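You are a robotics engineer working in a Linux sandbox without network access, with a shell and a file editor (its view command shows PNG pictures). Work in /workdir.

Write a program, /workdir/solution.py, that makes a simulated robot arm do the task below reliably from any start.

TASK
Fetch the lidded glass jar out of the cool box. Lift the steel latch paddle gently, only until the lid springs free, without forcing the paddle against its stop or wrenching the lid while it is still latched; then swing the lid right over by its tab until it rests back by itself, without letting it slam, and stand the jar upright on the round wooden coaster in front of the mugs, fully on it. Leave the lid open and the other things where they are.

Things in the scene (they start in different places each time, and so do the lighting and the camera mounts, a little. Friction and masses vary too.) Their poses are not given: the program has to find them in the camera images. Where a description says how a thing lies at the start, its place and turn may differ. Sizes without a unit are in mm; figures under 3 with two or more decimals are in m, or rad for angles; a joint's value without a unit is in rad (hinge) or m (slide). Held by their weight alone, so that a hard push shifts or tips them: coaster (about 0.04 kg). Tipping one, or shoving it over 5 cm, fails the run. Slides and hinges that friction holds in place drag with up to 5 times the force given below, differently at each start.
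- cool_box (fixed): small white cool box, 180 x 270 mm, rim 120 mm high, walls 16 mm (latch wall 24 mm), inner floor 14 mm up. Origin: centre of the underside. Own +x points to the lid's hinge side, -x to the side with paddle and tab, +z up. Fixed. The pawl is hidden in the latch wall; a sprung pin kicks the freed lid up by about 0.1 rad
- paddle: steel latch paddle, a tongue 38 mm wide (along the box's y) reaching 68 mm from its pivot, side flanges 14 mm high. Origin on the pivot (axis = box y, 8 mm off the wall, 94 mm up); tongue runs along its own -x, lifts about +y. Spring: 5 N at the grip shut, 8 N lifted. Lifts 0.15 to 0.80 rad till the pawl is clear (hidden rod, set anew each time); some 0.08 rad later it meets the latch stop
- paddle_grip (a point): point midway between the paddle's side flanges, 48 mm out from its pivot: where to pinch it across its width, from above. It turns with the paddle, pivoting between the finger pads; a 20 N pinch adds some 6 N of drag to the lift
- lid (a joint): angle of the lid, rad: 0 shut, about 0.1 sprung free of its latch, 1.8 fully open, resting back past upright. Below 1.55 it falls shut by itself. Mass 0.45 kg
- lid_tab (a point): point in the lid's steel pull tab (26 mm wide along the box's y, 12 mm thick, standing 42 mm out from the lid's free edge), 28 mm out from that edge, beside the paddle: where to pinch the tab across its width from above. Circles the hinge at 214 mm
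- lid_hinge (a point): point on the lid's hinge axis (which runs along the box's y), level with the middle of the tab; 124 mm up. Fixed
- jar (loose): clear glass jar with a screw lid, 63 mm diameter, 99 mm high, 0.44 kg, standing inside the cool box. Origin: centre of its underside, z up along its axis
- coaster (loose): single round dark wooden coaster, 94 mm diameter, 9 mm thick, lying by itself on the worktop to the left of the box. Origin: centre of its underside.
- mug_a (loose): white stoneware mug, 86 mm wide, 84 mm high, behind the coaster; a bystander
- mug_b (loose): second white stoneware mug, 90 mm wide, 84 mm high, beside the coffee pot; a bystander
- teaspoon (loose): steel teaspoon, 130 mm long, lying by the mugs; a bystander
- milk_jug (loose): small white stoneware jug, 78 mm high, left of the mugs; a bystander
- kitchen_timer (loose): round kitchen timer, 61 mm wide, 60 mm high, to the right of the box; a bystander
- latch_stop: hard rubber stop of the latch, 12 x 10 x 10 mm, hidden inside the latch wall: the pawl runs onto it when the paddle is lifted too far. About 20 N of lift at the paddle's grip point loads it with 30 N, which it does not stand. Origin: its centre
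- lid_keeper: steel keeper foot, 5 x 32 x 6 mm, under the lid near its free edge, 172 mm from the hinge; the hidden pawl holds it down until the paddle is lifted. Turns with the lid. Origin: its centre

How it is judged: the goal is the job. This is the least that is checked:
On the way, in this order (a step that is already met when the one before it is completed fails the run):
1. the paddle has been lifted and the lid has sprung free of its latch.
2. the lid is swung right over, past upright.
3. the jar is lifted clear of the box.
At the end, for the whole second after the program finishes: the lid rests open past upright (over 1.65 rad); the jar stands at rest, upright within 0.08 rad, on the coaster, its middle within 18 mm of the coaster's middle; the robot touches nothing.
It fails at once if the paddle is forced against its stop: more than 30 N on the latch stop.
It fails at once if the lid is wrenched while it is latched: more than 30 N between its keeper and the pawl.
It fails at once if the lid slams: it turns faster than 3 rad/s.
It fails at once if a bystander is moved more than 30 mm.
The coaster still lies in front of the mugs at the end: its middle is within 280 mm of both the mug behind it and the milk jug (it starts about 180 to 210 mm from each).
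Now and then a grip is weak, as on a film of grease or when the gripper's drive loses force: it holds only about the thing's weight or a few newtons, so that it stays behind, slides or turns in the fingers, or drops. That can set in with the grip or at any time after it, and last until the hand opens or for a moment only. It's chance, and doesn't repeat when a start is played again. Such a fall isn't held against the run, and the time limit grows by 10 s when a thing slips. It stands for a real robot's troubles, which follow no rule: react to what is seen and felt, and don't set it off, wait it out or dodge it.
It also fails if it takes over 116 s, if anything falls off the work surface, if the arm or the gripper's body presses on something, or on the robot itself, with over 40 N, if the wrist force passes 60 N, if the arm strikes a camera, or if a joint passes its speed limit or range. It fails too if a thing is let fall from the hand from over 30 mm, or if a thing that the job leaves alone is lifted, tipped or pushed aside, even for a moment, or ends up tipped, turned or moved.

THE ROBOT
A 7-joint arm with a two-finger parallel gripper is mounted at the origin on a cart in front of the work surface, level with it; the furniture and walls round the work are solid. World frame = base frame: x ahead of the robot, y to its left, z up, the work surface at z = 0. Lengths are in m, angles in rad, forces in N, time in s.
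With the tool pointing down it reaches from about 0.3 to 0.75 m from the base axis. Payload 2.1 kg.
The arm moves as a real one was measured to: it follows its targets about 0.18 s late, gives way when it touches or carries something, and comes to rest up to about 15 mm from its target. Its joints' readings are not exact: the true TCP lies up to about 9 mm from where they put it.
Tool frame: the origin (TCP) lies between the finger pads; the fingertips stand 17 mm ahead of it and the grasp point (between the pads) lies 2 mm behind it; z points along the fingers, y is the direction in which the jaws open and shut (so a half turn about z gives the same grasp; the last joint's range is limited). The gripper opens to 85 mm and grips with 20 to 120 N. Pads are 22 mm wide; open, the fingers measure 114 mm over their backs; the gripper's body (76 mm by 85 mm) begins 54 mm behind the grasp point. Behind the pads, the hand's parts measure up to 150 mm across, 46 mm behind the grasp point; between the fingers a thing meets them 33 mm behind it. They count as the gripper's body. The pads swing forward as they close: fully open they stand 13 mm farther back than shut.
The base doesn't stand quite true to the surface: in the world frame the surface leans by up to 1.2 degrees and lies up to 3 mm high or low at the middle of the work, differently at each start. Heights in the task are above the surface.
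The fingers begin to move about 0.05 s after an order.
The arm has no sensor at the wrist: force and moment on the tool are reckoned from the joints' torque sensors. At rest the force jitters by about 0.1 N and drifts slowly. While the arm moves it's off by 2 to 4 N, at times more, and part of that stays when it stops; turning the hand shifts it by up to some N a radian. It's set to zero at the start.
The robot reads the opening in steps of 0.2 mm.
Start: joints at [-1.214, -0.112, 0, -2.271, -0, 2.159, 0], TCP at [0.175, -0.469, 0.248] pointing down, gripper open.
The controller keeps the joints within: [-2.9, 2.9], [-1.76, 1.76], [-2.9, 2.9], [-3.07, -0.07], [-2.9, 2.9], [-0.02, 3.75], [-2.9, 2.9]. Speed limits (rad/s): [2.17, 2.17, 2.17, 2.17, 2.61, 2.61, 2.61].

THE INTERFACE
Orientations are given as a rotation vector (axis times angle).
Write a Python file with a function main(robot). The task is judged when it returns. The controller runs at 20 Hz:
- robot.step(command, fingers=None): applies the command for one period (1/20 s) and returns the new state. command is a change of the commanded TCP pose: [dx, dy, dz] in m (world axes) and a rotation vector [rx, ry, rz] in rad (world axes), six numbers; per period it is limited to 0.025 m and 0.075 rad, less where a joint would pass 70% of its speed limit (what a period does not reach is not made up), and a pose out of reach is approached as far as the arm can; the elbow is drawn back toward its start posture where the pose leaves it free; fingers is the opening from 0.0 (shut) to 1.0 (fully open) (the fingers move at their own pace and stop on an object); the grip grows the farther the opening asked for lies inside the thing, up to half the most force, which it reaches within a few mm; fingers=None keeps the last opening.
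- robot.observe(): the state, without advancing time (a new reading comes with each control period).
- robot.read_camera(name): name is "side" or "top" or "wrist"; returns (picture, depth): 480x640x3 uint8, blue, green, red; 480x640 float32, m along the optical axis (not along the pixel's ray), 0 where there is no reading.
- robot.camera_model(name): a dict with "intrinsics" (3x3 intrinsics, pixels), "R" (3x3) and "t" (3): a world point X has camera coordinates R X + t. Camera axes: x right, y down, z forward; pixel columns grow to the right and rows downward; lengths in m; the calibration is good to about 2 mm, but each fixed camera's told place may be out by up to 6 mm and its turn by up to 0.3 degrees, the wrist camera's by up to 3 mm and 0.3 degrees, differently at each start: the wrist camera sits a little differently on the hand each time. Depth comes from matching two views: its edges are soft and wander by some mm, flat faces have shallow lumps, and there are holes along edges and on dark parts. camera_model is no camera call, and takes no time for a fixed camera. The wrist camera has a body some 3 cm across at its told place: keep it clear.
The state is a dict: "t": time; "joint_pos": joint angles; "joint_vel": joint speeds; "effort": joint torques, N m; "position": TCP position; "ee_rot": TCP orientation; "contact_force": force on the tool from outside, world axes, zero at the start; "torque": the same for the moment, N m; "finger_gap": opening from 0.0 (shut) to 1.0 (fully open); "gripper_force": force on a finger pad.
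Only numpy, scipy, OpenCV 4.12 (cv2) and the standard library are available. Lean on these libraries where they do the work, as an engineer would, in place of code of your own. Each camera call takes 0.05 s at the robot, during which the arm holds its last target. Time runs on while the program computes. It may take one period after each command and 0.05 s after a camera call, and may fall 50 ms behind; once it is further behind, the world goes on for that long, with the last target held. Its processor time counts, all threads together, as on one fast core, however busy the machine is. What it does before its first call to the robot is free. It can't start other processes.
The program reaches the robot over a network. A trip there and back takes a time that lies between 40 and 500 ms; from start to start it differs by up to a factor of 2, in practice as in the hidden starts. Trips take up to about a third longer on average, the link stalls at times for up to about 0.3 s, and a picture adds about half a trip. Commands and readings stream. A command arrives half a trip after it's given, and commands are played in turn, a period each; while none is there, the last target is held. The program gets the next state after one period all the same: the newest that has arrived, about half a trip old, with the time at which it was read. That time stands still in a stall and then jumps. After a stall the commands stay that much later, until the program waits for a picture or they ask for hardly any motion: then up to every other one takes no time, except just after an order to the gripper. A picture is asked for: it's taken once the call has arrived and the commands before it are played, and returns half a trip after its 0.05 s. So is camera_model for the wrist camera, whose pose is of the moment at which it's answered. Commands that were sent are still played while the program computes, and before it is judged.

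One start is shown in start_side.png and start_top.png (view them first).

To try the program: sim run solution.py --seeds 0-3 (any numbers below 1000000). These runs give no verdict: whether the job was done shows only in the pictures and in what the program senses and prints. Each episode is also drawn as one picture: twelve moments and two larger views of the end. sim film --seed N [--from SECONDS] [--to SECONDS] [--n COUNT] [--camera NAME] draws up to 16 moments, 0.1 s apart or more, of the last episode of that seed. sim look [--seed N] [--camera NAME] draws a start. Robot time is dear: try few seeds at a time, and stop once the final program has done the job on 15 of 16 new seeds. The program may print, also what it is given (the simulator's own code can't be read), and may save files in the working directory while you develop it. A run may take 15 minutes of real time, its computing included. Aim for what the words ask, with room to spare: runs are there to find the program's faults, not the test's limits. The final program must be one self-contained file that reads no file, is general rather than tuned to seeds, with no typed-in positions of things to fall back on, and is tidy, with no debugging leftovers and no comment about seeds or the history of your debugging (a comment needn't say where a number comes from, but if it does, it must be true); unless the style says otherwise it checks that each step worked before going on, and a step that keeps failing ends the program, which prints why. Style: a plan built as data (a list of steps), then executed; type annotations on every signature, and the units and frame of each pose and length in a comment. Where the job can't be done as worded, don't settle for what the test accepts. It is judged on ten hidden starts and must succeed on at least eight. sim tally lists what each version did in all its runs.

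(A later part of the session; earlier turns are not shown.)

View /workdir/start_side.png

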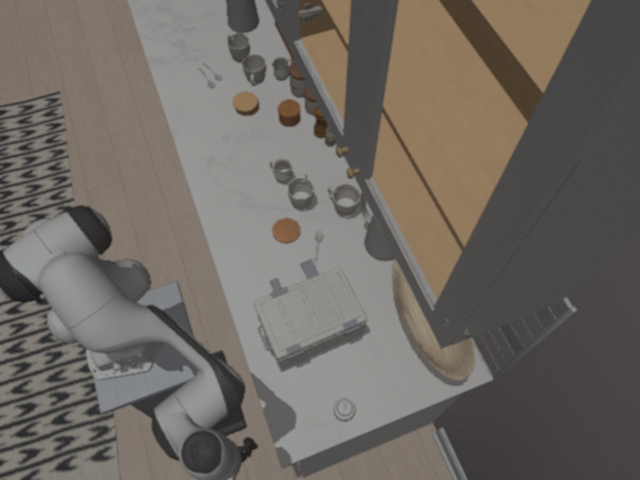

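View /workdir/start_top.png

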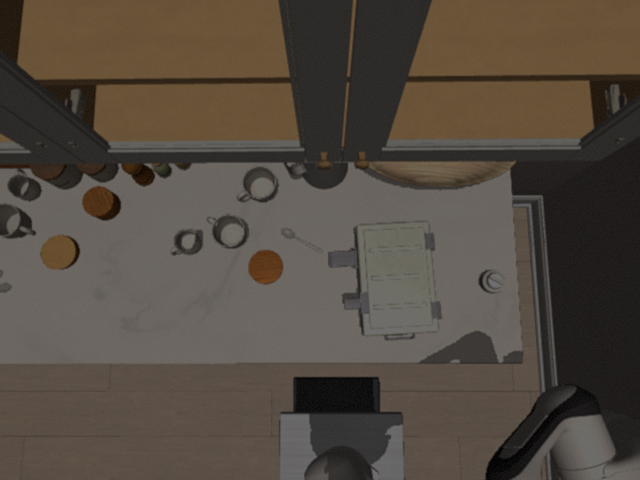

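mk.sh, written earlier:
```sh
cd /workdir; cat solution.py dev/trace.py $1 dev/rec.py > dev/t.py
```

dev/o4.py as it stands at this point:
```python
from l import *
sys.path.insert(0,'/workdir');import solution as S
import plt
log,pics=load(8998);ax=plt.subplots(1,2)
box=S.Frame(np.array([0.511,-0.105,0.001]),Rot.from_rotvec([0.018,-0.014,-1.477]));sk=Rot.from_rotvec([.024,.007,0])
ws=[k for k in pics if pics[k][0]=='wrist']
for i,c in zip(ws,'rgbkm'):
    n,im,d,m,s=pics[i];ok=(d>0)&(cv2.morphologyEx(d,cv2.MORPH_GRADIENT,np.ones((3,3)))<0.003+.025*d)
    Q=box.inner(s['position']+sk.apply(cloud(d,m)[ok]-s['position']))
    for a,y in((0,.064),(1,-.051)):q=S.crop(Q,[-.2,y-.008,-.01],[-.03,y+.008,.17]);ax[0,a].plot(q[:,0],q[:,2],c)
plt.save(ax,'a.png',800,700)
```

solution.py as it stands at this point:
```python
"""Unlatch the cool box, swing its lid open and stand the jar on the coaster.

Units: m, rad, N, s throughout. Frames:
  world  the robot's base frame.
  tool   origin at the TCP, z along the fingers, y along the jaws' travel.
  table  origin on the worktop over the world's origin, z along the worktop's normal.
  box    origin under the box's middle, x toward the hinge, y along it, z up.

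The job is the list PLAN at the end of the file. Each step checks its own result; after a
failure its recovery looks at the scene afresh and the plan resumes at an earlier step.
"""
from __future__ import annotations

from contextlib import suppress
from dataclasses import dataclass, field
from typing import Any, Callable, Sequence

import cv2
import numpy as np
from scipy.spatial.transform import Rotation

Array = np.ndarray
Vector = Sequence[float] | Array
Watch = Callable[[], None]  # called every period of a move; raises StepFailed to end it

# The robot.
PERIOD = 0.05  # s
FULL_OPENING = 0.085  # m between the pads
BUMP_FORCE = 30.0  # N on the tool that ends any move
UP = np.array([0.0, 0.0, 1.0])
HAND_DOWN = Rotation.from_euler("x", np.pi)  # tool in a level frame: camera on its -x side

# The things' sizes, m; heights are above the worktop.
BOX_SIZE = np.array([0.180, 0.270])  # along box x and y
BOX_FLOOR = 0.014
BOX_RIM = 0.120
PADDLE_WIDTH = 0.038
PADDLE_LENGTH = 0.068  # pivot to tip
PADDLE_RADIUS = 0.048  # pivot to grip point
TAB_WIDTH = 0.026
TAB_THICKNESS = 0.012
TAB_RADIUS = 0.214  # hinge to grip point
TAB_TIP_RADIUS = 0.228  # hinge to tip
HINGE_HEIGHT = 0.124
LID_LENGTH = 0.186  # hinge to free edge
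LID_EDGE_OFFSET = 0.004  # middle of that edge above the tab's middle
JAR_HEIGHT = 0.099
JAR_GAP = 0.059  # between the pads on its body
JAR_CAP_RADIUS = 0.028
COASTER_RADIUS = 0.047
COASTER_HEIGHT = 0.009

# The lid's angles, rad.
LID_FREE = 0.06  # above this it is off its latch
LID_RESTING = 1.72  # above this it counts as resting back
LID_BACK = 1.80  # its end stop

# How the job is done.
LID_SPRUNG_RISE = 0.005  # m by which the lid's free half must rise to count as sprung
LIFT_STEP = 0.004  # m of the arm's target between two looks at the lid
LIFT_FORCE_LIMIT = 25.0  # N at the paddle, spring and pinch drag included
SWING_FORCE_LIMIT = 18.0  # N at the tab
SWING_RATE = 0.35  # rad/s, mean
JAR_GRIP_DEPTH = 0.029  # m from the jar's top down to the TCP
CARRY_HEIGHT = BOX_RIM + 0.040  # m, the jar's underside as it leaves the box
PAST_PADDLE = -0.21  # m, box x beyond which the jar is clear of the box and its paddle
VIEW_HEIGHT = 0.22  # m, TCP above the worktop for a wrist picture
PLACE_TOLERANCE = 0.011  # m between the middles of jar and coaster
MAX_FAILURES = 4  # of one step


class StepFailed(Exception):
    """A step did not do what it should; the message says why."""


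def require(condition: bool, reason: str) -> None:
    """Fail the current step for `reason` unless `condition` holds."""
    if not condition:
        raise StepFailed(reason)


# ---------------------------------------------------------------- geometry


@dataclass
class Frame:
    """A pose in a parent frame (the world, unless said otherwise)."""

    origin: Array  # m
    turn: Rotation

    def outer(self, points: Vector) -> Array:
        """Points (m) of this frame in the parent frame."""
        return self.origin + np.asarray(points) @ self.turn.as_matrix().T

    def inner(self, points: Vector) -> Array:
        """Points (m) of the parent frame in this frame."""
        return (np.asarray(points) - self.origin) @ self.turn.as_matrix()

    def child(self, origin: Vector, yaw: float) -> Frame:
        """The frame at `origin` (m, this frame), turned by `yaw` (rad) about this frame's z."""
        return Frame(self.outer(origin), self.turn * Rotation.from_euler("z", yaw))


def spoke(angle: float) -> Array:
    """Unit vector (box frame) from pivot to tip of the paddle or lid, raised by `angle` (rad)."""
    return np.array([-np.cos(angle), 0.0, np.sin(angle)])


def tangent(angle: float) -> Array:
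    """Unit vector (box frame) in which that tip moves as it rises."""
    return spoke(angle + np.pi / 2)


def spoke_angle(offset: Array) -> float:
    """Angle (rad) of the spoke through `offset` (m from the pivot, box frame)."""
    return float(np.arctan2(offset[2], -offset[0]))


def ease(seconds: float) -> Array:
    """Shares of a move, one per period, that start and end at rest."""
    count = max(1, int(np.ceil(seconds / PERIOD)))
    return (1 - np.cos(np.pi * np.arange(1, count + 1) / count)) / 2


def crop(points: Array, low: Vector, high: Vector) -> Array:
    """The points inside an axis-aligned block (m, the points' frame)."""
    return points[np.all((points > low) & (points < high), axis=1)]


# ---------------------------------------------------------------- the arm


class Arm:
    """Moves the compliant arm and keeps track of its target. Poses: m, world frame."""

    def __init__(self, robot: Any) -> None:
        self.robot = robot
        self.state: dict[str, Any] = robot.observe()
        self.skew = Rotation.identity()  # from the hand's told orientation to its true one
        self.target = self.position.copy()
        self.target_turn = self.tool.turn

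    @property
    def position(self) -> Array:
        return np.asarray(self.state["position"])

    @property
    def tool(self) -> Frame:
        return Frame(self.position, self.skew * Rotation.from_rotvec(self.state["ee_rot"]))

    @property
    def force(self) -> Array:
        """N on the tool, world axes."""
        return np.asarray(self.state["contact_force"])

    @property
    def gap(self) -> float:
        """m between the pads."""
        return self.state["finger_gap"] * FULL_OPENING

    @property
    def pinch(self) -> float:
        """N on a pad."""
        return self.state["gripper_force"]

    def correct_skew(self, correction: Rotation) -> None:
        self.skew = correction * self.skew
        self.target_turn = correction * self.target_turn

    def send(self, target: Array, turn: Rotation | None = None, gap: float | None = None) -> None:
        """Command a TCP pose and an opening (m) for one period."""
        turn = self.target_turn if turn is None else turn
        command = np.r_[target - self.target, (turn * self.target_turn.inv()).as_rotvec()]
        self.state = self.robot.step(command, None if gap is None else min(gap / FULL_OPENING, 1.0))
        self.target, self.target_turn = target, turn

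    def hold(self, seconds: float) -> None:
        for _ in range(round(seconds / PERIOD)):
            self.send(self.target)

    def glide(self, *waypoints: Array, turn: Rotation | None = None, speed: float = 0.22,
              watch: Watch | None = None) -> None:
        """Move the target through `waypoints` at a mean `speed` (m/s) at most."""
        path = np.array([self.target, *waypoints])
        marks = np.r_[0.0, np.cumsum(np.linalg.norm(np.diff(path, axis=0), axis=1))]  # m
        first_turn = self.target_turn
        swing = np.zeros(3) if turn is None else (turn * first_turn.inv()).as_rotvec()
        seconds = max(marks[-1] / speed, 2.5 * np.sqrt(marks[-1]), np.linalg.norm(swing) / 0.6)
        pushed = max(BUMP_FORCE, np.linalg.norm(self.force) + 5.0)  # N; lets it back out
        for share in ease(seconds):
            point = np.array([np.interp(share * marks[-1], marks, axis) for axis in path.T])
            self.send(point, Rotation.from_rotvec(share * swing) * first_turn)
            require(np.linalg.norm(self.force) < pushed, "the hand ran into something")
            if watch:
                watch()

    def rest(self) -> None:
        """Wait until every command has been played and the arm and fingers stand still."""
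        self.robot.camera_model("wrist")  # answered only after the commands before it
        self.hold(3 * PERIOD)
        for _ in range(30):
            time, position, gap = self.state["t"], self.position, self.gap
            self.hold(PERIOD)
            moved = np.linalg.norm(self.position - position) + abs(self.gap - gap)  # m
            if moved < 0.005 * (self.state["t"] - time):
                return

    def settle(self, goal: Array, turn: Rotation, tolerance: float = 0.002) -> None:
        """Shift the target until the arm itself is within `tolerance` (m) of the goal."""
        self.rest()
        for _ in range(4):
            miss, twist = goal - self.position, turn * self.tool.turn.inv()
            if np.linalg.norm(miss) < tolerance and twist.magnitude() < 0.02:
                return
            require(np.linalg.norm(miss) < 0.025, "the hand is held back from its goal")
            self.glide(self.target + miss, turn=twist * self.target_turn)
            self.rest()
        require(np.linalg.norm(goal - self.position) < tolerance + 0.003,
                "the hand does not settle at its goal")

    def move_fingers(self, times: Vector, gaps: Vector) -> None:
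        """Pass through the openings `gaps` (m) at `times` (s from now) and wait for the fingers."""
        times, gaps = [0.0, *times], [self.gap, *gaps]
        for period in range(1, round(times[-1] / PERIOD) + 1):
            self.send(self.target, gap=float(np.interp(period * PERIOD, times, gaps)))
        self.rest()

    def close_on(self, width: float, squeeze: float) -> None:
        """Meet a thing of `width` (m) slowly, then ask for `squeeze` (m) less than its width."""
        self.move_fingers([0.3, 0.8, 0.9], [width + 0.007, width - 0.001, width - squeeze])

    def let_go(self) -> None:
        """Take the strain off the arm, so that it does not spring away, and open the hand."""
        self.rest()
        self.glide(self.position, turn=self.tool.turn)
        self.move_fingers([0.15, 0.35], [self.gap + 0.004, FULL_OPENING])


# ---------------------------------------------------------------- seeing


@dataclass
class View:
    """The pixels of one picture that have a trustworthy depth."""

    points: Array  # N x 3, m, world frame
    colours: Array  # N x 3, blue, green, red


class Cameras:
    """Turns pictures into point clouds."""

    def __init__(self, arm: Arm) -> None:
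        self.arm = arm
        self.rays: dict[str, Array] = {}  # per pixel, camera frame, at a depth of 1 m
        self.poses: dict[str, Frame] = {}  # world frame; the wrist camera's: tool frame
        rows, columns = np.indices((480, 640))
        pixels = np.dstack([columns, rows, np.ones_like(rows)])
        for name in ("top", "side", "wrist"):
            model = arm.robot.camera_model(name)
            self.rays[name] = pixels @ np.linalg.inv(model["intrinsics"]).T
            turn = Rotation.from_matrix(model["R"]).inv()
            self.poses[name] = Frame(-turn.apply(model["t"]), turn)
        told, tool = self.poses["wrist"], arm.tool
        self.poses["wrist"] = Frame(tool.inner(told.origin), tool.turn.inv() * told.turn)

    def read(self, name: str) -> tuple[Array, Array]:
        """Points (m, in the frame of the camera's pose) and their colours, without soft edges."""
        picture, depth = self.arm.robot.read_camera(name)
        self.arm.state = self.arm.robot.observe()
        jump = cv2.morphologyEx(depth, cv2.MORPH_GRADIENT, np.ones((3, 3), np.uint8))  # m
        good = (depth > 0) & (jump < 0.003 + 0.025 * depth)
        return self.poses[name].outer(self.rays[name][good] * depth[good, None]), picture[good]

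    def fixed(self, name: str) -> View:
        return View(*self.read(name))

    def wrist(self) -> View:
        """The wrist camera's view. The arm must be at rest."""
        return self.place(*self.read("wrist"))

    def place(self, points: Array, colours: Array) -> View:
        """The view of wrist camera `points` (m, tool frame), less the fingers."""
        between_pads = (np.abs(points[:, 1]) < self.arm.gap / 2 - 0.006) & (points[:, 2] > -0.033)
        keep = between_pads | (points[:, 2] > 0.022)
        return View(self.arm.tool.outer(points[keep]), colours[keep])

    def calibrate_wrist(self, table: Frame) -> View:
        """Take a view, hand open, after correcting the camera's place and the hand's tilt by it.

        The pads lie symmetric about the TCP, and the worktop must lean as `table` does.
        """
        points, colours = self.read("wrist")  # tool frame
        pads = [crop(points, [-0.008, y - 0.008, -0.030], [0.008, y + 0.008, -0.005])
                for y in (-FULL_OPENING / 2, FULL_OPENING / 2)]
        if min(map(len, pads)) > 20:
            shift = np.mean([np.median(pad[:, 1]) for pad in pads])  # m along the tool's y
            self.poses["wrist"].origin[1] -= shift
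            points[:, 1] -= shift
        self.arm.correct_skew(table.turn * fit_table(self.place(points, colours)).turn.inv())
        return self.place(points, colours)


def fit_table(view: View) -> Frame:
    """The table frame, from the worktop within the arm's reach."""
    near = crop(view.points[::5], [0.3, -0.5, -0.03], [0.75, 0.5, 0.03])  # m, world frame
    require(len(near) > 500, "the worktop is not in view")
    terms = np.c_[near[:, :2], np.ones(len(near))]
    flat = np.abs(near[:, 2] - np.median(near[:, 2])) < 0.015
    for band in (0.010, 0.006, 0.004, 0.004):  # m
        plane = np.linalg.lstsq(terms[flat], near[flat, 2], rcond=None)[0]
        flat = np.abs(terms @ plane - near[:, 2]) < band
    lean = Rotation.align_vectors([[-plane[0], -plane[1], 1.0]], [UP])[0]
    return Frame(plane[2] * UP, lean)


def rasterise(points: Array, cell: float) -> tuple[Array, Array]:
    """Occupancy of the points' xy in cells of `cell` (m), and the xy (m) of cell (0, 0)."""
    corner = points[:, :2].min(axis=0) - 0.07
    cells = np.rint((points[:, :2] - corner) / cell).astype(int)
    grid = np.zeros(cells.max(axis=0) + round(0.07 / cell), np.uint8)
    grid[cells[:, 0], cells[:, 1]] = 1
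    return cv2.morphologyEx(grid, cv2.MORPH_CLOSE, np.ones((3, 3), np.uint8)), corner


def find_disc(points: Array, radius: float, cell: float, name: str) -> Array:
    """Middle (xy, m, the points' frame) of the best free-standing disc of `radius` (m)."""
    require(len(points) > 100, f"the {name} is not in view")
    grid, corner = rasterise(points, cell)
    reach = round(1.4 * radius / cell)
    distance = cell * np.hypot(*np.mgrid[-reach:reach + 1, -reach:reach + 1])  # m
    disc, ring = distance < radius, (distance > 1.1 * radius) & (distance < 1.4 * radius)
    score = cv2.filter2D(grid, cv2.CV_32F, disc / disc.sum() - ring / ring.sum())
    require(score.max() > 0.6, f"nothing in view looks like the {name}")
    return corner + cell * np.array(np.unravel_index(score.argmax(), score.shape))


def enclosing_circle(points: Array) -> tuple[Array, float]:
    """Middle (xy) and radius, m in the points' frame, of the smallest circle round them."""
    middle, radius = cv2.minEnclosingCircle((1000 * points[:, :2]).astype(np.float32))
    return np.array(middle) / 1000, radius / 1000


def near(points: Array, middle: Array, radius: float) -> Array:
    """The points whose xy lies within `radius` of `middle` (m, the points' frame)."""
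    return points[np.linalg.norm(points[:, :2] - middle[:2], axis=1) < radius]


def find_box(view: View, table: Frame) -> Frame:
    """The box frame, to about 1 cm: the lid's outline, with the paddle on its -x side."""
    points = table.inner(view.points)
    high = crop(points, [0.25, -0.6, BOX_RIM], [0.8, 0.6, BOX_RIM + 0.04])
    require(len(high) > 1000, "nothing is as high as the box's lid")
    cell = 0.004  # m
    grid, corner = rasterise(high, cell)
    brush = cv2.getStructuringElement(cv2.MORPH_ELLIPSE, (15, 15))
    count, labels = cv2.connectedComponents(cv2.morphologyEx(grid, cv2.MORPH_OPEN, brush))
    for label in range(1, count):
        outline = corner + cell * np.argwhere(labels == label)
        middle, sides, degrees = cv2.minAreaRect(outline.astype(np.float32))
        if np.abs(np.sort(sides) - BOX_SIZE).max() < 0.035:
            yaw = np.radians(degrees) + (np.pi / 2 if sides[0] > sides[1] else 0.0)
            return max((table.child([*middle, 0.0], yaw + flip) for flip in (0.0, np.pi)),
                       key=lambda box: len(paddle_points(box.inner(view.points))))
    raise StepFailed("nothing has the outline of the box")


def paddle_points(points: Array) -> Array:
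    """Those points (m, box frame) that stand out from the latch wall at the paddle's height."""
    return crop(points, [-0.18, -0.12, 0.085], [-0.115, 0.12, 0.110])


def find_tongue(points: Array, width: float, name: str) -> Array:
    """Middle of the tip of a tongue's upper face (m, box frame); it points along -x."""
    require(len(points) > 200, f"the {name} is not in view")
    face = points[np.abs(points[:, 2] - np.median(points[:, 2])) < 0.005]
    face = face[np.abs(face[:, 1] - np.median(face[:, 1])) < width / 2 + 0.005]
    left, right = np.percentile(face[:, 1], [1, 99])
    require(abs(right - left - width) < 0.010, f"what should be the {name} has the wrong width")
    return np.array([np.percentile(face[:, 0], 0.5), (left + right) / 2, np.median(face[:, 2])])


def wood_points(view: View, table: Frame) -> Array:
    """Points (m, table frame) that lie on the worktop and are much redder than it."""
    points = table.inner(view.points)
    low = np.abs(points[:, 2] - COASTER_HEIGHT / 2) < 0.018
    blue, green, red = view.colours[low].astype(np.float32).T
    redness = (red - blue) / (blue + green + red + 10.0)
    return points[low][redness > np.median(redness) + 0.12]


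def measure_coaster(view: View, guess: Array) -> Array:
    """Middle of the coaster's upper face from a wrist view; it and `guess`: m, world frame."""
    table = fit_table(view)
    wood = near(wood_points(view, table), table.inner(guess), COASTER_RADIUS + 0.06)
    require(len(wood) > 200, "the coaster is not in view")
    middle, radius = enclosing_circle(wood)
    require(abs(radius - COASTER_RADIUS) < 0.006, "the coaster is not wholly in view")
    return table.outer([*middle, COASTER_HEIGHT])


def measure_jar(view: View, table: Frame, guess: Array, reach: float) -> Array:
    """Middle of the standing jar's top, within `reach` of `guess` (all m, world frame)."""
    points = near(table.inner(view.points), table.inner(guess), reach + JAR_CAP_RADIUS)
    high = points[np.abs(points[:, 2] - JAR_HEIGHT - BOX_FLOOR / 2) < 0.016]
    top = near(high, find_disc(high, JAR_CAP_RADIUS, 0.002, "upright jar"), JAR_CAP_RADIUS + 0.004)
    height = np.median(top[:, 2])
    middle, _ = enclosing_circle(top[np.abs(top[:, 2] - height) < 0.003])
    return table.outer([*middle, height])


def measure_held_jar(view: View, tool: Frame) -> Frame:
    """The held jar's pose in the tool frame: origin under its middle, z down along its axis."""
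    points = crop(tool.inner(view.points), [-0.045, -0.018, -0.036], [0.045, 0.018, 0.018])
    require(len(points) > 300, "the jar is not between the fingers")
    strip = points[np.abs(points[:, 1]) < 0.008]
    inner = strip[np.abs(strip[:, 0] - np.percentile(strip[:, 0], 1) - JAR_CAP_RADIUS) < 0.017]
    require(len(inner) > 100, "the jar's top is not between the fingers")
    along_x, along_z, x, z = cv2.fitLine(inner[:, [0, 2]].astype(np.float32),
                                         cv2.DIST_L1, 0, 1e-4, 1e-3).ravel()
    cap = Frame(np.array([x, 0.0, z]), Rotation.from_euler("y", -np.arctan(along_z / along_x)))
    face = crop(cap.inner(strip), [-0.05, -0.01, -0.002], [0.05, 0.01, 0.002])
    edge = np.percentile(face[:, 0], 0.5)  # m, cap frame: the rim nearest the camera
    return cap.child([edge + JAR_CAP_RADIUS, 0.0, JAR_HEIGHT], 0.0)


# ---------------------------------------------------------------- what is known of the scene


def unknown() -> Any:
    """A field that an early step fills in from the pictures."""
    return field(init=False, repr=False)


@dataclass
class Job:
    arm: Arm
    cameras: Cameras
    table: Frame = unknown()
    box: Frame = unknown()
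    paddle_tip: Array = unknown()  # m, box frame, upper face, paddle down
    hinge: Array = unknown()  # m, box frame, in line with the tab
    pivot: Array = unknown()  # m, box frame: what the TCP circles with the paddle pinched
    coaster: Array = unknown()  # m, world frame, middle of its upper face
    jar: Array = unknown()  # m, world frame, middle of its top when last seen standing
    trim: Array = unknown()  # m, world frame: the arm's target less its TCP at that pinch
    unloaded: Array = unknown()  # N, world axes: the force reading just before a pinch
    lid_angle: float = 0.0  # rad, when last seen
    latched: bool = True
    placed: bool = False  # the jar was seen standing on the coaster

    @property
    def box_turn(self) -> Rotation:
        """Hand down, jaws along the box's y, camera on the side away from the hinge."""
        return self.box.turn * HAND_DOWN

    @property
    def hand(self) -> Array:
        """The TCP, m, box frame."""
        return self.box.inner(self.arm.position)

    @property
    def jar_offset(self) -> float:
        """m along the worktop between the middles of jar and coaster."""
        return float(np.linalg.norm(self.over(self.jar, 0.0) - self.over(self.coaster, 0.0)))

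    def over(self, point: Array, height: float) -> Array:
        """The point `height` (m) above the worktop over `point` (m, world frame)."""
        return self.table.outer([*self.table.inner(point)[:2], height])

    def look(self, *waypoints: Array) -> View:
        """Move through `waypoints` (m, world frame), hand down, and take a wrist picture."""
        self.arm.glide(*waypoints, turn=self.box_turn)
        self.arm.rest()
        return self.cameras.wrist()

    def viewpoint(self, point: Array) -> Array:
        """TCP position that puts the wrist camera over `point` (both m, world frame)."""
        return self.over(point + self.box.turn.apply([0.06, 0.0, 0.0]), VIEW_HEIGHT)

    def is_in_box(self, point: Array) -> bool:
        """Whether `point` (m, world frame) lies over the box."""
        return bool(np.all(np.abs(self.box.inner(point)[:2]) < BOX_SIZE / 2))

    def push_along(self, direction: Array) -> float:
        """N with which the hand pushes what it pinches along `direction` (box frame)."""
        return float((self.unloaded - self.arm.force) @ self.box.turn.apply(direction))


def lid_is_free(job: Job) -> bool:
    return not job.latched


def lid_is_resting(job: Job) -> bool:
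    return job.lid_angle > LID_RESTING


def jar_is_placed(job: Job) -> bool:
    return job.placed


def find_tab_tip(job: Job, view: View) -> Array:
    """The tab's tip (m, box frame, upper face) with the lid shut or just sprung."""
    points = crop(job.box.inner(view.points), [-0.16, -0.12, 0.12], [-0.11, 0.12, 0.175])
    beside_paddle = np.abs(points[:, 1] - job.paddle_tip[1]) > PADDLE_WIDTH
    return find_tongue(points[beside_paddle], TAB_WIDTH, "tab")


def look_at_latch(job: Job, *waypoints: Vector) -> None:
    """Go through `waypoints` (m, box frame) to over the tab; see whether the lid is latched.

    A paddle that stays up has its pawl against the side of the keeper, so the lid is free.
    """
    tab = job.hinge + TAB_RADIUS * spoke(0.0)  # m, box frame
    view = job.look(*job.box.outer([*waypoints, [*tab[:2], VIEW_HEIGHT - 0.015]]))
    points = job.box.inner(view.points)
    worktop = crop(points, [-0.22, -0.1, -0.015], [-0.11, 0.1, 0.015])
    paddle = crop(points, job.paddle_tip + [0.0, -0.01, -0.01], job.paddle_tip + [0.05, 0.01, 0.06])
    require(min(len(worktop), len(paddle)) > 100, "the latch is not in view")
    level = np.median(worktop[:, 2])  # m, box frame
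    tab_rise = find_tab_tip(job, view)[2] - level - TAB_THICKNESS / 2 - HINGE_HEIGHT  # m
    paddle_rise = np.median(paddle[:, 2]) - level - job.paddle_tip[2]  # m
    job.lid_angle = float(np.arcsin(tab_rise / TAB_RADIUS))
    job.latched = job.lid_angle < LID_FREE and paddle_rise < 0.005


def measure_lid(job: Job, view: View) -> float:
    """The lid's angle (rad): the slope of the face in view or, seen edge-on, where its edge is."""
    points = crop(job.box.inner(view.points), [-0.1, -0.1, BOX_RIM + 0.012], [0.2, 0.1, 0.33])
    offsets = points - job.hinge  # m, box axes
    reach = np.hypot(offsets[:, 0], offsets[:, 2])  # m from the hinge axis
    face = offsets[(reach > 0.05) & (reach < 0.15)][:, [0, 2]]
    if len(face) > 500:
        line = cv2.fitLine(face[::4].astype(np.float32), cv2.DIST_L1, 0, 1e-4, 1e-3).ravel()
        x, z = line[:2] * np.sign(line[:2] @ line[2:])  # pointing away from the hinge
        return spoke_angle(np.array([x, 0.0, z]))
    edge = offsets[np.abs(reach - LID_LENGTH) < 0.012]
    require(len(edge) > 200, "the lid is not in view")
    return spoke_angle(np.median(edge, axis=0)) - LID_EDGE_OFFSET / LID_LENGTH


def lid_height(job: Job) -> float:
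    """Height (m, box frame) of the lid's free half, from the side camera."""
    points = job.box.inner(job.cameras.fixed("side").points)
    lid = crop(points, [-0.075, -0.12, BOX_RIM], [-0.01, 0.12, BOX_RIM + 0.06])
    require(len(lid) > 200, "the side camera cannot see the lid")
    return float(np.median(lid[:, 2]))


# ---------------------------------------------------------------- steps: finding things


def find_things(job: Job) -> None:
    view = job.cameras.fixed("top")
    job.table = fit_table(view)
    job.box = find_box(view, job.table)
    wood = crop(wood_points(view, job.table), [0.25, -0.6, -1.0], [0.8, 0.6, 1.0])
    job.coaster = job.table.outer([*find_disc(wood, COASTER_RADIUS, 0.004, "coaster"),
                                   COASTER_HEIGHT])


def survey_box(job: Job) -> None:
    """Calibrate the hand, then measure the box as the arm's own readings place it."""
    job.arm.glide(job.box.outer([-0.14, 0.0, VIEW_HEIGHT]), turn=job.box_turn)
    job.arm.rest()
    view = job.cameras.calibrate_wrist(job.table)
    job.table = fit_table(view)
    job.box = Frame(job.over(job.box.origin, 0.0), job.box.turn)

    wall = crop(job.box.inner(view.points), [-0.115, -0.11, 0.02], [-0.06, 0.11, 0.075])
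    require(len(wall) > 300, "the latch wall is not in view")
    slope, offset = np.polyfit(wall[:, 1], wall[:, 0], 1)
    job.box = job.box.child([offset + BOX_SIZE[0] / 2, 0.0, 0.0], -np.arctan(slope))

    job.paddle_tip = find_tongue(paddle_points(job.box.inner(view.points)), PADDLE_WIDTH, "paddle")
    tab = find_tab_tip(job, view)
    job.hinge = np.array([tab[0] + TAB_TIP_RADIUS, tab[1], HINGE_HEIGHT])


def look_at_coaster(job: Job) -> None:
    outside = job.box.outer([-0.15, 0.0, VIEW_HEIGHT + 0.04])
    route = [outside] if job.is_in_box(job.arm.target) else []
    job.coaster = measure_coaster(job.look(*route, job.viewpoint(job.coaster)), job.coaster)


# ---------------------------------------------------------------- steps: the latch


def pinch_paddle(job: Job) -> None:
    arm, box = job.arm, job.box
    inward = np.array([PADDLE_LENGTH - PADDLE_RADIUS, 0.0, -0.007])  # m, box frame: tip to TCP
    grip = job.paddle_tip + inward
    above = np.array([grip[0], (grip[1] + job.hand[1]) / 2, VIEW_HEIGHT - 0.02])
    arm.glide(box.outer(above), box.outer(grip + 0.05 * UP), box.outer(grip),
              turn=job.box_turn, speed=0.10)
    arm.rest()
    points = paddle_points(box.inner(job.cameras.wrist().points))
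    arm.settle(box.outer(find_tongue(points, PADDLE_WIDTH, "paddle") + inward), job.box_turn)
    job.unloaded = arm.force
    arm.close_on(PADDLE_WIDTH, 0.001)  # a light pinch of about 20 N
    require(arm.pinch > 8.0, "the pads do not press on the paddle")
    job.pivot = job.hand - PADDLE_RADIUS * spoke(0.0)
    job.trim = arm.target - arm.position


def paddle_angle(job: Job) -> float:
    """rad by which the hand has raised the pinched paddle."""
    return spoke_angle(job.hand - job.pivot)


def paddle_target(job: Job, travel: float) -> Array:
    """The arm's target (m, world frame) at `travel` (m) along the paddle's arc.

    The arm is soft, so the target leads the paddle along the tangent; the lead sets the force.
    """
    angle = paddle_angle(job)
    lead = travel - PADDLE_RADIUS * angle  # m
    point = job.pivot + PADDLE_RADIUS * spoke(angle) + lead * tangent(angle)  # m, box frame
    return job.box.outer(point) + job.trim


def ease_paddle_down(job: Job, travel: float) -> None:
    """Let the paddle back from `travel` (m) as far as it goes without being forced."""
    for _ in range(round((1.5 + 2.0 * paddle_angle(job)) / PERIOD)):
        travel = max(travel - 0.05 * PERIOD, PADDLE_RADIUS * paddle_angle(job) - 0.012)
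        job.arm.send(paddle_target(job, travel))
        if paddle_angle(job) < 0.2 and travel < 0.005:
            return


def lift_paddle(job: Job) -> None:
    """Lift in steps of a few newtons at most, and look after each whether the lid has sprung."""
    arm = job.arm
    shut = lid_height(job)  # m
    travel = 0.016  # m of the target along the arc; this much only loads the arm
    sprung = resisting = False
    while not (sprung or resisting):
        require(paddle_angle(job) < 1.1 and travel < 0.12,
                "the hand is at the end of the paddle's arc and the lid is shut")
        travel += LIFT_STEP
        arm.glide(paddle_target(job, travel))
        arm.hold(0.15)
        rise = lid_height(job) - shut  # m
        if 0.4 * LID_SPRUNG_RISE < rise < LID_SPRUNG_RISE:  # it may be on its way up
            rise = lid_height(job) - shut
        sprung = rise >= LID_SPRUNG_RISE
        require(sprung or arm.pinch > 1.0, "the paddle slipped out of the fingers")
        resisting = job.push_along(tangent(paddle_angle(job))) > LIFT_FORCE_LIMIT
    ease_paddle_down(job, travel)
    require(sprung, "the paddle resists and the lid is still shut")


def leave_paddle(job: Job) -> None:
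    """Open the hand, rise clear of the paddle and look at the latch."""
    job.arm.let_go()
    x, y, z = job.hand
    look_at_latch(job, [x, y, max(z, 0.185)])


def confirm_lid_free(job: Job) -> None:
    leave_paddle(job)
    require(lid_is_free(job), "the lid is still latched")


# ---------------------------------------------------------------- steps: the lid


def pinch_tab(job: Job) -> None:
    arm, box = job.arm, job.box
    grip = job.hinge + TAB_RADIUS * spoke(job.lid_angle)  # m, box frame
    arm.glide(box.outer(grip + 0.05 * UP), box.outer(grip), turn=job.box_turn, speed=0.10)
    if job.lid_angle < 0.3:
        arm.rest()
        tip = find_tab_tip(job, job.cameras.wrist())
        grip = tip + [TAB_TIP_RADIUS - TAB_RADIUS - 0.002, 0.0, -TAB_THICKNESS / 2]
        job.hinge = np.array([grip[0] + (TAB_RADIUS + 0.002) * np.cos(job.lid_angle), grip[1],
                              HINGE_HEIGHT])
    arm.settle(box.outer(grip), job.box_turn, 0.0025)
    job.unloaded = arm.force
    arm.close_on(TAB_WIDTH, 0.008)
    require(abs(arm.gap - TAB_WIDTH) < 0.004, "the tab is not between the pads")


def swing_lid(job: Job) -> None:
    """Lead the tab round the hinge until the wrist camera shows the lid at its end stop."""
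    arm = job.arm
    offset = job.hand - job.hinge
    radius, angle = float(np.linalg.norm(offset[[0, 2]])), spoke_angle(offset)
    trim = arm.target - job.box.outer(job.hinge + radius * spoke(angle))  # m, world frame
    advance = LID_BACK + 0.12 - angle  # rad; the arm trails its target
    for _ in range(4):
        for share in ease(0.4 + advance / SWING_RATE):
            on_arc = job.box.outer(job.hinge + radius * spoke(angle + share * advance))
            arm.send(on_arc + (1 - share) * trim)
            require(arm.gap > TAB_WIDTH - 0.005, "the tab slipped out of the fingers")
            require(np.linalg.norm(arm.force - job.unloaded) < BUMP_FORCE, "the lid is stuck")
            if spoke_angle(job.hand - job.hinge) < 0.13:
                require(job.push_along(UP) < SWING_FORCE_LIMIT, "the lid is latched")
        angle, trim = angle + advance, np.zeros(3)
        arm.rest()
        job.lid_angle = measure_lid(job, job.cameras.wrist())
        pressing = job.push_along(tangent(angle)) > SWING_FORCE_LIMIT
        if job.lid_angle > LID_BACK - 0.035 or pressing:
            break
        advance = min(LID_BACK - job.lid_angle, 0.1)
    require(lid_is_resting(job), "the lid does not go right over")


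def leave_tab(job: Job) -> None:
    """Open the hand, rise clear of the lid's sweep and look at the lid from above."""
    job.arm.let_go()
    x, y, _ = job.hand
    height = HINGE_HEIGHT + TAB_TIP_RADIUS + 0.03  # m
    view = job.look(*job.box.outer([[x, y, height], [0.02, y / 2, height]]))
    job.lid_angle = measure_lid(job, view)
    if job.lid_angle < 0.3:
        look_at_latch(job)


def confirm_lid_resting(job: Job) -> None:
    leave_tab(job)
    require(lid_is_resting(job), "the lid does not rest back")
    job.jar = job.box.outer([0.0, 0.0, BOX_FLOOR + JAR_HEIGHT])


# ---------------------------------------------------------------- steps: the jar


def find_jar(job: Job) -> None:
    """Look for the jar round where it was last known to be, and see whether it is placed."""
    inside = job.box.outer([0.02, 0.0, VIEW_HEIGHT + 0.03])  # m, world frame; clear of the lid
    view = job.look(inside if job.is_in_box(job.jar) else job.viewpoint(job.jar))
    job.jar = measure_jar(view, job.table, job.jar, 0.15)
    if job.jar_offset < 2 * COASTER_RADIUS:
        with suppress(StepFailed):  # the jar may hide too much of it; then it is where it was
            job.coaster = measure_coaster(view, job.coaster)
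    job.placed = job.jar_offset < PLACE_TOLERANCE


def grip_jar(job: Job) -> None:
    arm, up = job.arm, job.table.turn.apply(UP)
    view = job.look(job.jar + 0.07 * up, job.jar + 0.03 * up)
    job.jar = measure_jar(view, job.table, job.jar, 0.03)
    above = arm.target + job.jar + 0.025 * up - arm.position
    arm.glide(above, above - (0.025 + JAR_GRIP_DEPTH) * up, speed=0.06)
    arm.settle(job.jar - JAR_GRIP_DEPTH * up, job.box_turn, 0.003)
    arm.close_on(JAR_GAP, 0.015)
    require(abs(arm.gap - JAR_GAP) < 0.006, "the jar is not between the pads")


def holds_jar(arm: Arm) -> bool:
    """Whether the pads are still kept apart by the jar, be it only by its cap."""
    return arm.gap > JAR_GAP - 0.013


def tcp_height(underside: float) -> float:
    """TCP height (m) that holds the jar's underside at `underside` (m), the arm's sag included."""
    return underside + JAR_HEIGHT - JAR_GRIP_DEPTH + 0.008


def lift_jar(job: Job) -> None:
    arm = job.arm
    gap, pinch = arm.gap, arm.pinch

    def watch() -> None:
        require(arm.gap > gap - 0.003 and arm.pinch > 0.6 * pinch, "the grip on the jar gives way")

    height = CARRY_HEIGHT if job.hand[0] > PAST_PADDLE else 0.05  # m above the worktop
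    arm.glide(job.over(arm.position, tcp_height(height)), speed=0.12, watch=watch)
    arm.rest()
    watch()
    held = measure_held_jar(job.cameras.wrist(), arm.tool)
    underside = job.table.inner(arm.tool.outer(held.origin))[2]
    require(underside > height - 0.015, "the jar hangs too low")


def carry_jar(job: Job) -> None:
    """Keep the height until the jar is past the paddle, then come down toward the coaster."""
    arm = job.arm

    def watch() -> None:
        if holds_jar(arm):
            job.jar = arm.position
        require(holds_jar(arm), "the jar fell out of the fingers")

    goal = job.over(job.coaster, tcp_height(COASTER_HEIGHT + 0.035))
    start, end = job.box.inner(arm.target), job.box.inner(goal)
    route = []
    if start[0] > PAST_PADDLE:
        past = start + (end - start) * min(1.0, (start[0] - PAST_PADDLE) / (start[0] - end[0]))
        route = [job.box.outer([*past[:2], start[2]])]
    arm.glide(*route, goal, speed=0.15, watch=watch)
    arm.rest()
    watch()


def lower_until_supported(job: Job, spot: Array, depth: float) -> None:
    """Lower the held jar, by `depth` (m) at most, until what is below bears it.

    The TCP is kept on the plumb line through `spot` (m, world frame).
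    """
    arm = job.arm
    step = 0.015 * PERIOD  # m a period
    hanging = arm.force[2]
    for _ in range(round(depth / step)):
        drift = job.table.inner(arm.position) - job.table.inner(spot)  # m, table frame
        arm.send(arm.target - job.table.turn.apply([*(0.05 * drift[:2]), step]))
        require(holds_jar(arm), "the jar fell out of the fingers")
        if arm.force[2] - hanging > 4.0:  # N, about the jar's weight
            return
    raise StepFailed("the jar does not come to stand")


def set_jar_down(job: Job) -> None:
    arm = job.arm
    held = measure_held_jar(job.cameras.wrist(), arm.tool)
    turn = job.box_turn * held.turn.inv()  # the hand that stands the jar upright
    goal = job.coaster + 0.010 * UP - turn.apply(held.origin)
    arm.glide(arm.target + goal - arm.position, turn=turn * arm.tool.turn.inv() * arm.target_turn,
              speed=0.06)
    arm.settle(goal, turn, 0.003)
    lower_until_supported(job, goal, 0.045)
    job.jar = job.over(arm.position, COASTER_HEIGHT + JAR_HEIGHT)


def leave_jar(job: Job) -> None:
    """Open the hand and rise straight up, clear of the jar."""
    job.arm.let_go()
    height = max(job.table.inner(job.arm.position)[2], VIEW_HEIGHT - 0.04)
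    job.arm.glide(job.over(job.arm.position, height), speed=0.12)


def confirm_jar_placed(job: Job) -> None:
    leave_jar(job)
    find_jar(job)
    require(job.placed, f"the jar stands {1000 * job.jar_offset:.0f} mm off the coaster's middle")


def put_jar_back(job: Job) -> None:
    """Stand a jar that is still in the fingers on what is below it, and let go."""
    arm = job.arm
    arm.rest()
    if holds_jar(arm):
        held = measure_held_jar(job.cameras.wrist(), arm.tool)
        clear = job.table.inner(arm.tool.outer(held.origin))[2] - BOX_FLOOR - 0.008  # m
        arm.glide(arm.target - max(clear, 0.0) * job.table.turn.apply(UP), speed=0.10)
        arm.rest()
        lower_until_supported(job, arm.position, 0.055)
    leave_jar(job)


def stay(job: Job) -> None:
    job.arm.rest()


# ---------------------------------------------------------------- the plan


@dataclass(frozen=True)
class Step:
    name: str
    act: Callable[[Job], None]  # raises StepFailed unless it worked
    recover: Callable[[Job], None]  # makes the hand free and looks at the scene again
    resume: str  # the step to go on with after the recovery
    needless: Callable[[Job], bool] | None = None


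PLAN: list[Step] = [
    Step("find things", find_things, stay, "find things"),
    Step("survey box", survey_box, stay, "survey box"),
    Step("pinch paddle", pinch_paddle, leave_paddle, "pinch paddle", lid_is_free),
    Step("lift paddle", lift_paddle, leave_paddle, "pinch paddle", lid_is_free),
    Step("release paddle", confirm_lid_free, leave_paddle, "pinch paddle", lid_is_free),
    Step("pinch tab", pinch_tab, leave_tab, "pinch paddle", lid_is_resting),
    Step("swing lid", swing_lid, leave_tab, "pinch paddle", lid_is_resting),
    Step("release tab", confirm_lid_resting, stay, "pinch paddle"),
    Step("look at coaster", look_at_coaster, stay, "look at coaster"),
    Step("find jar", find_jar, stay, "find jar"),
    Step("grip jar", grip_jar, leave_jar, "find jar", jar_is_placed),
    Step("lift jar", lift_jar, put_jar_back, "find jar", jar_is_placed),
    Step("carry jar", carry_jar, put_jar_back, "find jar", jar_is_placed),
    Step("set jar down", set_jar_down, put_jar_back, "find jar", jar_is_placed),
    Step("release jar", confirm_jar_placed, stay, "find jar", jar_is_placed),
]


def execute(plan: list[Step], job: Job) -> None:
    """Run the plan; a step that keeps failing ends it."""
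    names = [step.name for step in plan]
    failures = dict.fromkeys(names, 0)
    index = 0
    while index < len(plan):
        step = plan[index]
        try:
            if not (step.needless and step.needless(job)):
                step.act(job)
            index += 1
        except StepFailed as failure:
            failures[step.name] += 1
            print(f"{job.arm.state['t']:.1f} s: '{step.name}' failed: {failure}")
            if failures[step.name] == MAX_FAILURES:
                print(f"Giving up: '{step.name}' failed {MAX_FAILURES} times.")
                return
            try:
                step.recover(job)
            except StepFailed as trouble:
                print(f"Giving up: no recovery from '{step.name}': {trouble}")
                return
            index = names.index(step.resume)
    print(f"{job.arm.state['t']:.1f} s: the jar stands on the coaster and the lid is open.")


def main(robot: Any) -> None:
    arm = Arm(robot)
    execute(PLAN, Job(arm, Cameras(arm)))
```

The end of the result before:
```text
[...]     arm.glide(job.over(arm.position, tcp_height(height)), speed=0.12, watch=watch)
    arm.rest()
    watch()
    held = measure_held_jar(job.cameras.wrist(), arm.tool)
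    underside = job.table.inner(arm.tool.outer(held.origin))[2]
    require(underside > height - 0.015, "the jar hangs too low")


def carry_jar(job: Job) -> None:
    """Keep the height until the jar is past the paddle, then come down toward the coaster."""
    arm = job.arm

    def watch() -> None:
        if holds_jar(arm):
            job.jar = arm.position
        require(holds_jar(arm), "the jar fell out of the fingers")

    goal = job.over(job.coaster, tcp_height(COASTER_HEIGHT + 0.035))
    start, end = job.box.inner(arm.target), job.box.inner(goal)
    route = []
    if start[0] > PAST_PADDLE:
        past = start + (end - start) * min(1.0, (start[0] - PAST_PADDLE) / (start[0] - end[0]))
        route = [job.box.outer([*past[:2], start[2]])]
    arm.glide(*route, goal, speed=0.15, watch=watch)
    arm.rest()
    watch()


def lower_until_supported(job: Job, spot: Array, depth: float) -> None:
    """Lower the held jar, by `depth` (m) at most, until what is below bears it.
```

```bash
cd /workdir; cat > dev/p5.py <<'E'
s=open('/workdir/solution.py').read()
def R(a,b):
    global s
    assert s.count(a)==1,(s.count(a),a)
    s=s.replace(a,b)
def B(a,b,new):
    global s
    i=s.index(a);j=s.index(b,i);s=s[:i]+new+s[j:]
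B('''    if holds_jar(arm):
        held = measure_held_jar''','def stay','''    with suppress(StepFailed):  # the jar is gone, or slides out on the way down
        held = measure_held_jar(job.cameras.wrist(), arm.tool)  # m, tool frame
        drop = job.table.inner(arm.tool.outer(held.origin))[2] - BOX_FLOOR - 0.008  # m, surely free
        arm.glide(arm.target - max(drop, 0.0) * job.table.turn.apply(UP), speed=0.10)
        arm.rest()
        lower_until_supported(job, arm.position, 0.055)
    leave_jar(job)


''')
R('''def stay(job: Job) -> None:
''','''def stay(job: Job) -> None:
    """Recovery for a step that only has to be tried again."""
''')
R('''    print(f"{job.arm.state['t']:.1f} s: the jar stands on the coaster and the lid is open.")''',
'''    print(f"{job.arm.state['t']:.1f} s: done. The jar stands {1000 * job.jar_offset:.0f} mm from "
          f"the coaster's middle and the lid rests at {job.lid_angle:.2f} rad.")''')
R("PLACE_TOLERANCE = 0.011","PLACE_TOLERANCE = 0.012")
# units and frames
R("        self.target = self.position.copy()\n        self.target_turn = self.tool.turn\n","        self.target = self.position.copy()  # commanded TCP position, m, world frame\n        self.target_turn = self.tool.turn  # commanded orientation, world frame\n")
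R('''    def position(self) -> Array:
''','''    def position(self) -> Array:
        """The TCP as the joints read it: m, world frame."""
''')
R('''    def tool(self) -> Frame:
''','''    def tool(self) -> Frame:
        """The tool frame in the world frame."""
''')
R('''correction: Rotation) -> None:
''','''correction: Rotation) -> None:
        """Take the hand to be turned by `correction` (world axes) more than was thought."""
''')
R('''    def fixed(self, name: str) -> View:
''','''    def fixed(self, name: str) -> View:
        """The view of the top or side camera."""
''')
R('''        pads = [crop(points, [-0.008, y - 0.008, -0.030], [0.008, y + 0.008, -0.005])
''','''        pads = [crop(points, [-0.008, y - 0.008, -0.030], [0.008, y + 0.008, -0.005])  # m
''')
R("    high = crop(points, [0.25, -0.6, BOX_RIM], [0.8, 0.6, BOX_RIM + 0.04])\n","    high = crop(points, [0.25, -0.6, BOX_RIM], [0.8, 0.6, BOX_RIM + 0.04])  # within reach\n")
R("    points = table.inner(view.points)\n    high = crop","    points = table.inner(view.points)  # m, table frame\n    high = crop")
R("    corner = points[:, :2].min(axis=0) - 0.07\n","    margin = 0.07  # m of empty cells all round\n    corner = points[:, :2].min(axis=0) - margin\n")
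R("round(0.07 / cell)","round(margin / cell)")
R("    wood = near(wood_points(view, table), table.inner(guess), COASTER_RADIUS + 0.06)\n","    wood = near(wood_points(view, table), table.inner(guess), COASTER_RADIUS + 0.06)  # table frame\n")
R("    high = points[np.abs(points[:, 2] - JAR_HEIGHT - BOX_FLOOR / 2) < 0.016]\n","    high = points[np.abs(points[:, 2] - JAR_HEIGHT - BOX_FLOOR / 2) < 0.016]  # m, table frame\n")
R("The held jar's pose in the tool frame: origin","The held jar's pose (m, tool frame): origin")
R("    points = job.box.inner(view.points)\n    worktop","    points = job.box.inner(view.points)  # m, box frame\n    worktop")
R('''def find_things(job: Job) -> None:
''','''def find_things(job: Job) -> None:
    """Find the worktop, the box and the coaster roughly, in the top camera's picture."""
''')
R("[0.25, -0.6, -1.0], [0.8, 0.6, 1.0])\n","[0.25, -0.6, -1.0], [0.8, 0.6, 1.0])  # m, table frame\n")
R("    job.arm.glide(job.box.outer([-0.14, 0.0, VIEW_HEIGHT]), turn=job.box_turn)\n","    before_latch = [-0.14, 0.0, VIEW_HEIGHT]  # m, box frame\n    job.arm.glide(job.box.outer(before_latch), turn=job.box_turn)\n")
R("[-0.06, 0.11, 0.075])\n","[-0.06, 0.11, 0.075])  # m\n")
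R("np.polyfit(wall[:, 1], wall[:, 0], 1)\n","np.polyfit(wall[:, 1], wall[:, 0], 1)  # box x (m) over box y\n")
R("    tab = find_tab_tip(job, view)\n","    tab = find_tab_tip(job, view)  # m, box frame\n")
R("    outside = job.box.outer([-0.15, 0.0, VIEW_HEIGHT + 0.04])\n",'''    """Measure the coaster from close by while the hand is still empty."""
    outside = job.box.outer([-0.15, 0.0, VIEW_HEIGHT + 0.04])  # m, world frame
''')
R('''def pinch_paddle(job: Job) -> None:
''','''def pinch_paddle(job: Job) -> None:
    """Straddle the paddle, centre on it by a second look, and pinch it lightly."""
''')
R("    grip = job.paddle_tip + inward\n","    grip = job.paddle_tip + inward  # m, box frame\n")
R("(grip[1] + job.hand[1]) / 2, VIEW_HEIGHT - 0.02])\n","(grip[1] + job.hand[1]) / 2, VIEW_HEIGHT - 0.02])  # m, box frame\n")
R("  # a light pinch of about 20 N","  # about 20 N")
R("    x, y, z = job.hand\n","    x, y, z = job.hand  # m, box frame\n")
R("    x, y, _ = job.hand\n","    x, y, _ = job.hand  # m, box frame\n")
R('''def confirm_lid_free(job: Job) -> None:
''','''def confirm_lid_free(job: Job) -> None:
    """The tab is only pulled once the wrist camera, too, shows the lid to be free."""
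''')
R('''def pinch_tab(job: Job) -> None:
''','''def pinch_tab(job: Job) -> None:
    """Pinch the tab at the lid's present angle; a low tab is measured again from close by."""
''')
R("    if job.lid_angle < 0.3:\n        arm.rest()","    if job.lid_angle < LID_LOW:\n        arm.rest()")
R("    if job.lid_angle < 0.3:\n        look","    if job.lid_angle < LID_LOW:\n        look")
R("LID_RESTING = 1.72","LID_LOW = 0.3  # below this it lies on its latch or its pin\nLID_RESTING = 1.72")
B("        tip = find_tab_tip(job, job.cameras.wrist())","    arm.settle(box.outer(grip), job.box_turn, 0.0025)",'''        tip = find_tab_tip(job, job.cameras.wrist())  # m, box frame
        grip = tip + [0.012, 0.0, -TAB_THICKNESS / 2]
        job.hinge[:2] = tip[0] + TAB_TIP_RADIUS * np.cos(job.lid_angle), tip[1]
''')
R("    offset = job.hand - job.hinge\n","    offset = job.hand - job.hinge  # m, box axes\n")
R("float(np.linalg.norm(offset[[0, 2]])), spoke_angle(offset)\n","float(np.linalg.norm(offset[[0, 2]])), spoke_angle(offset)  # m, rad\n")
R("< 0.13:\n","< 0.13:  # rad: it has hardly moved yet\n")
R('''def confirm_lid_resting(job: Job) -> None:
''','''def confirm_lid_resting(job: Job) -> None:
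    """Check that the lid stays back by itself; the jar is then sought round the box's middle."""
''')
R('''def grip_jar(job: Job) -> None:
''','''def grip_jar(job: Job) -> None:
    """Look again from just above the jar, come down round it and grip it firmly."""
''')
R("    above = arm.target + job.jar + 0.025 * up - arm.position\n","    above = arm.target + job.jar + 0.025 * up - arm.position  # m, world frame: the arm's target\n")
R('''def lift_jar(job: Job) -> None:
    arm = job.arm
    gap, pinch = arm.gap, arm.pinch
''','''def lift_jar(job: Job) -> None:
    """Lift the jar straight up, feeling the grip all the way, and see that it came along."""
    arm = job.arm
    gap, pinch = arm.gap, arm.pinch  # m, N
''')
R("    held = measure_held_jar(job.cameras.wrist(), arm.tool)\n    underside = job.table.inner(arm.tool.outer(held.origin))[2]\n","    held = measure_held_jar(job.cameras.wrist(), arm.tool)  # m, tool frame\n    underside = job.table.inner(arm.tool.outer(held.origin))[2]  # m above the worktop\n")
R("tcp_height(COASTER_HEIGHT + 0.035))\n","tcp_height(COASTER_HEIGHT + 0.035))  # m, world frame\n")
R("job.box.inner(arm.target), job.box.inner(goal)\n","job.box.inner(arm.target), job.box.inner(goal)  # m, box frame\n")
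R("    hanging = arm.force[2]\n","    hanging = arm.force[2]  # N\n")
R('''def set_jar_down(job: Job) -> None:
    arm = job.arm
    held = measure_held_jar(job.cameras.wrist(), arm.tool)
''','''def set_jar_down(job: Job) -> None:
    """See how the jar hangs, bring it upright over the coaster's middle and lower it."""
    arm = job.arm
    held = measure_held_jar(job.cameras.wrist(), arm.tool)  # m, tool frame
''')
R("- turn.apply(held.origin)\n","- turn.apply(held.origin)  # m, world frame: the TCP\n")
R("VIEW_HEIGHT - 0.04)\n","VIEW_HEIGHT - 0.04)  # m above the worktop\n")
R('''def confirm_jar_placed(job: Job) -> None:
''','''def confirm_jar_placed(job: Job) -> None:
    """Let go and see that the jar stands in the middle of the coaster."""
''')
R('''class Job:
''','''class Job:
    """The robot and what it has found out so far."""

''')
R("    table: Frame = unknown()\n    box: Frame = unknown()\n","    table: Frame = unknown()  # in the world frame\n    box: Frame = unknown()  # in the world frame\n")
R("middle of its top when last seen standing","middle of its top, as last known")
R('''class Step:
''','''class Step:
    """One entry of the plan."""

''')
R("    needless: Callable[[Job], bool] | None = None\n","    needless: Callable[[Job], bool] | None = None  # true if its result is already there\n")
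open('/workdir/solution.py','w').write(s)
E
python3 dev/p5.py; awk 'length>100' solution.py; python3 -c "import solution"; (cat dev/inj.py; echo "FAULTS={'lift jar':lambda j:j.hand[2]>.10,'set jar down':lambda j:j.hand[2]<.10}") > dev/f4.py; sh dev/mk.sh dev/f4.py; sim run dev/t.py --seeds 14 | tail -22
```

```text
    [ 42.1] release tab      dt= 3.6 lid=1.792 gap=84.9 pinch=0 Fmax=7 [ 21. -21. 382.] 
    [ 45.6] look at coaster  dt= 3.5 lid=1.792 gap=84.9 pinch=0 Fmax=3 [-410. -102.  224.] coaster [0.4425 0.3102 0.0114] [-0.466 -0.096  0.01 ]
    [ 48.5] find jar         dt= 2.9 lid=1.792 gap=84.9 pinch=0 Fmax=3 [ 18.  -3. 249.] jar [ 0.5412 -0.1661  0.12  ] [0.011 0.006 0.114]
    [ 52.9] grip jar         dt= 4.4 lid=1.792 gap=58.7 pinch=64 Fmax=5 [ 8.  9. 89.] jar [ 0.5432 -0.1645  0.12  ] [0.009 0.008 0.114]
       INJECT lift jar 53.6917 [0.007 0.007 0.106]
    [ 54.0] lift jar         dt= 1.1 lid=1.792 gap=61.0 pinch=10 Fmax=8 [  7.   9. 156.] 
    54.0 s: 'lift jar' failed: the grip on the jar gives way
    [ 57.6] find jar         dt= 1.4 lid=1.792 gap=84.9 pinch=0 Fmax=2 [ 18.   2. 246.] jar [ 0.5481 -0.1835  0.1202] [0.028 0.013 0.114]
    [ 62.6] grip jar         dt= 5.0 lid=1.792 gap=58.8 pinch=63 Fmax=9 [27. 17. 88.] jar [ 0.5507 -0.1823  0.1203] [0.027 0.015 0.114]
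       held [-2.2  0.  73.1] [ 0.    -0.019  0.   ]
    [ 64.7] lift jar         dt= 2.1 lid=1.792 gap=58.7 pinch=65 Fmax=8 [ 25.  16. 226.] 
    [ 69.1] carry jar        dt= 4.4 lid=1.792 gap=58.7 pinch=65 Fmax=6 [-461. -104.  116.] 
       held [-1.8  0.  73.1] [ 0.    -0.017  0.   ]
       INJECT set jar down 70.1667 [-0.464 -0.1    0.099]
    [ 73.5] set jar down     dt= 4.4 lid=1.792 gap=55.1 pinch=67 Fmax=10 [-466.  -91.   97.] 
    73.5 s: 'set jar down' failed: the hand does not settle at its goal
       held [ 2.1  0.  87.7] [ 0.    -0.049  0.   ]
    [ 79.7] find jar         dt= 1.8 lid=1.792 gap=84.9 pinch=0 Fmax=4 [-403.  -96.  219.] jar [0.4478 0.3032 0.1109] [-0.458 -0.09   0.109]
    79.7 s: done. The jar stands 12 mm from the coaster's middle and the lid rests at 1.79 rad.
    LOG 955 end t 79.725
seed 14 drawn, picture: /workdir/pics/film_24_14.png
1 run
```

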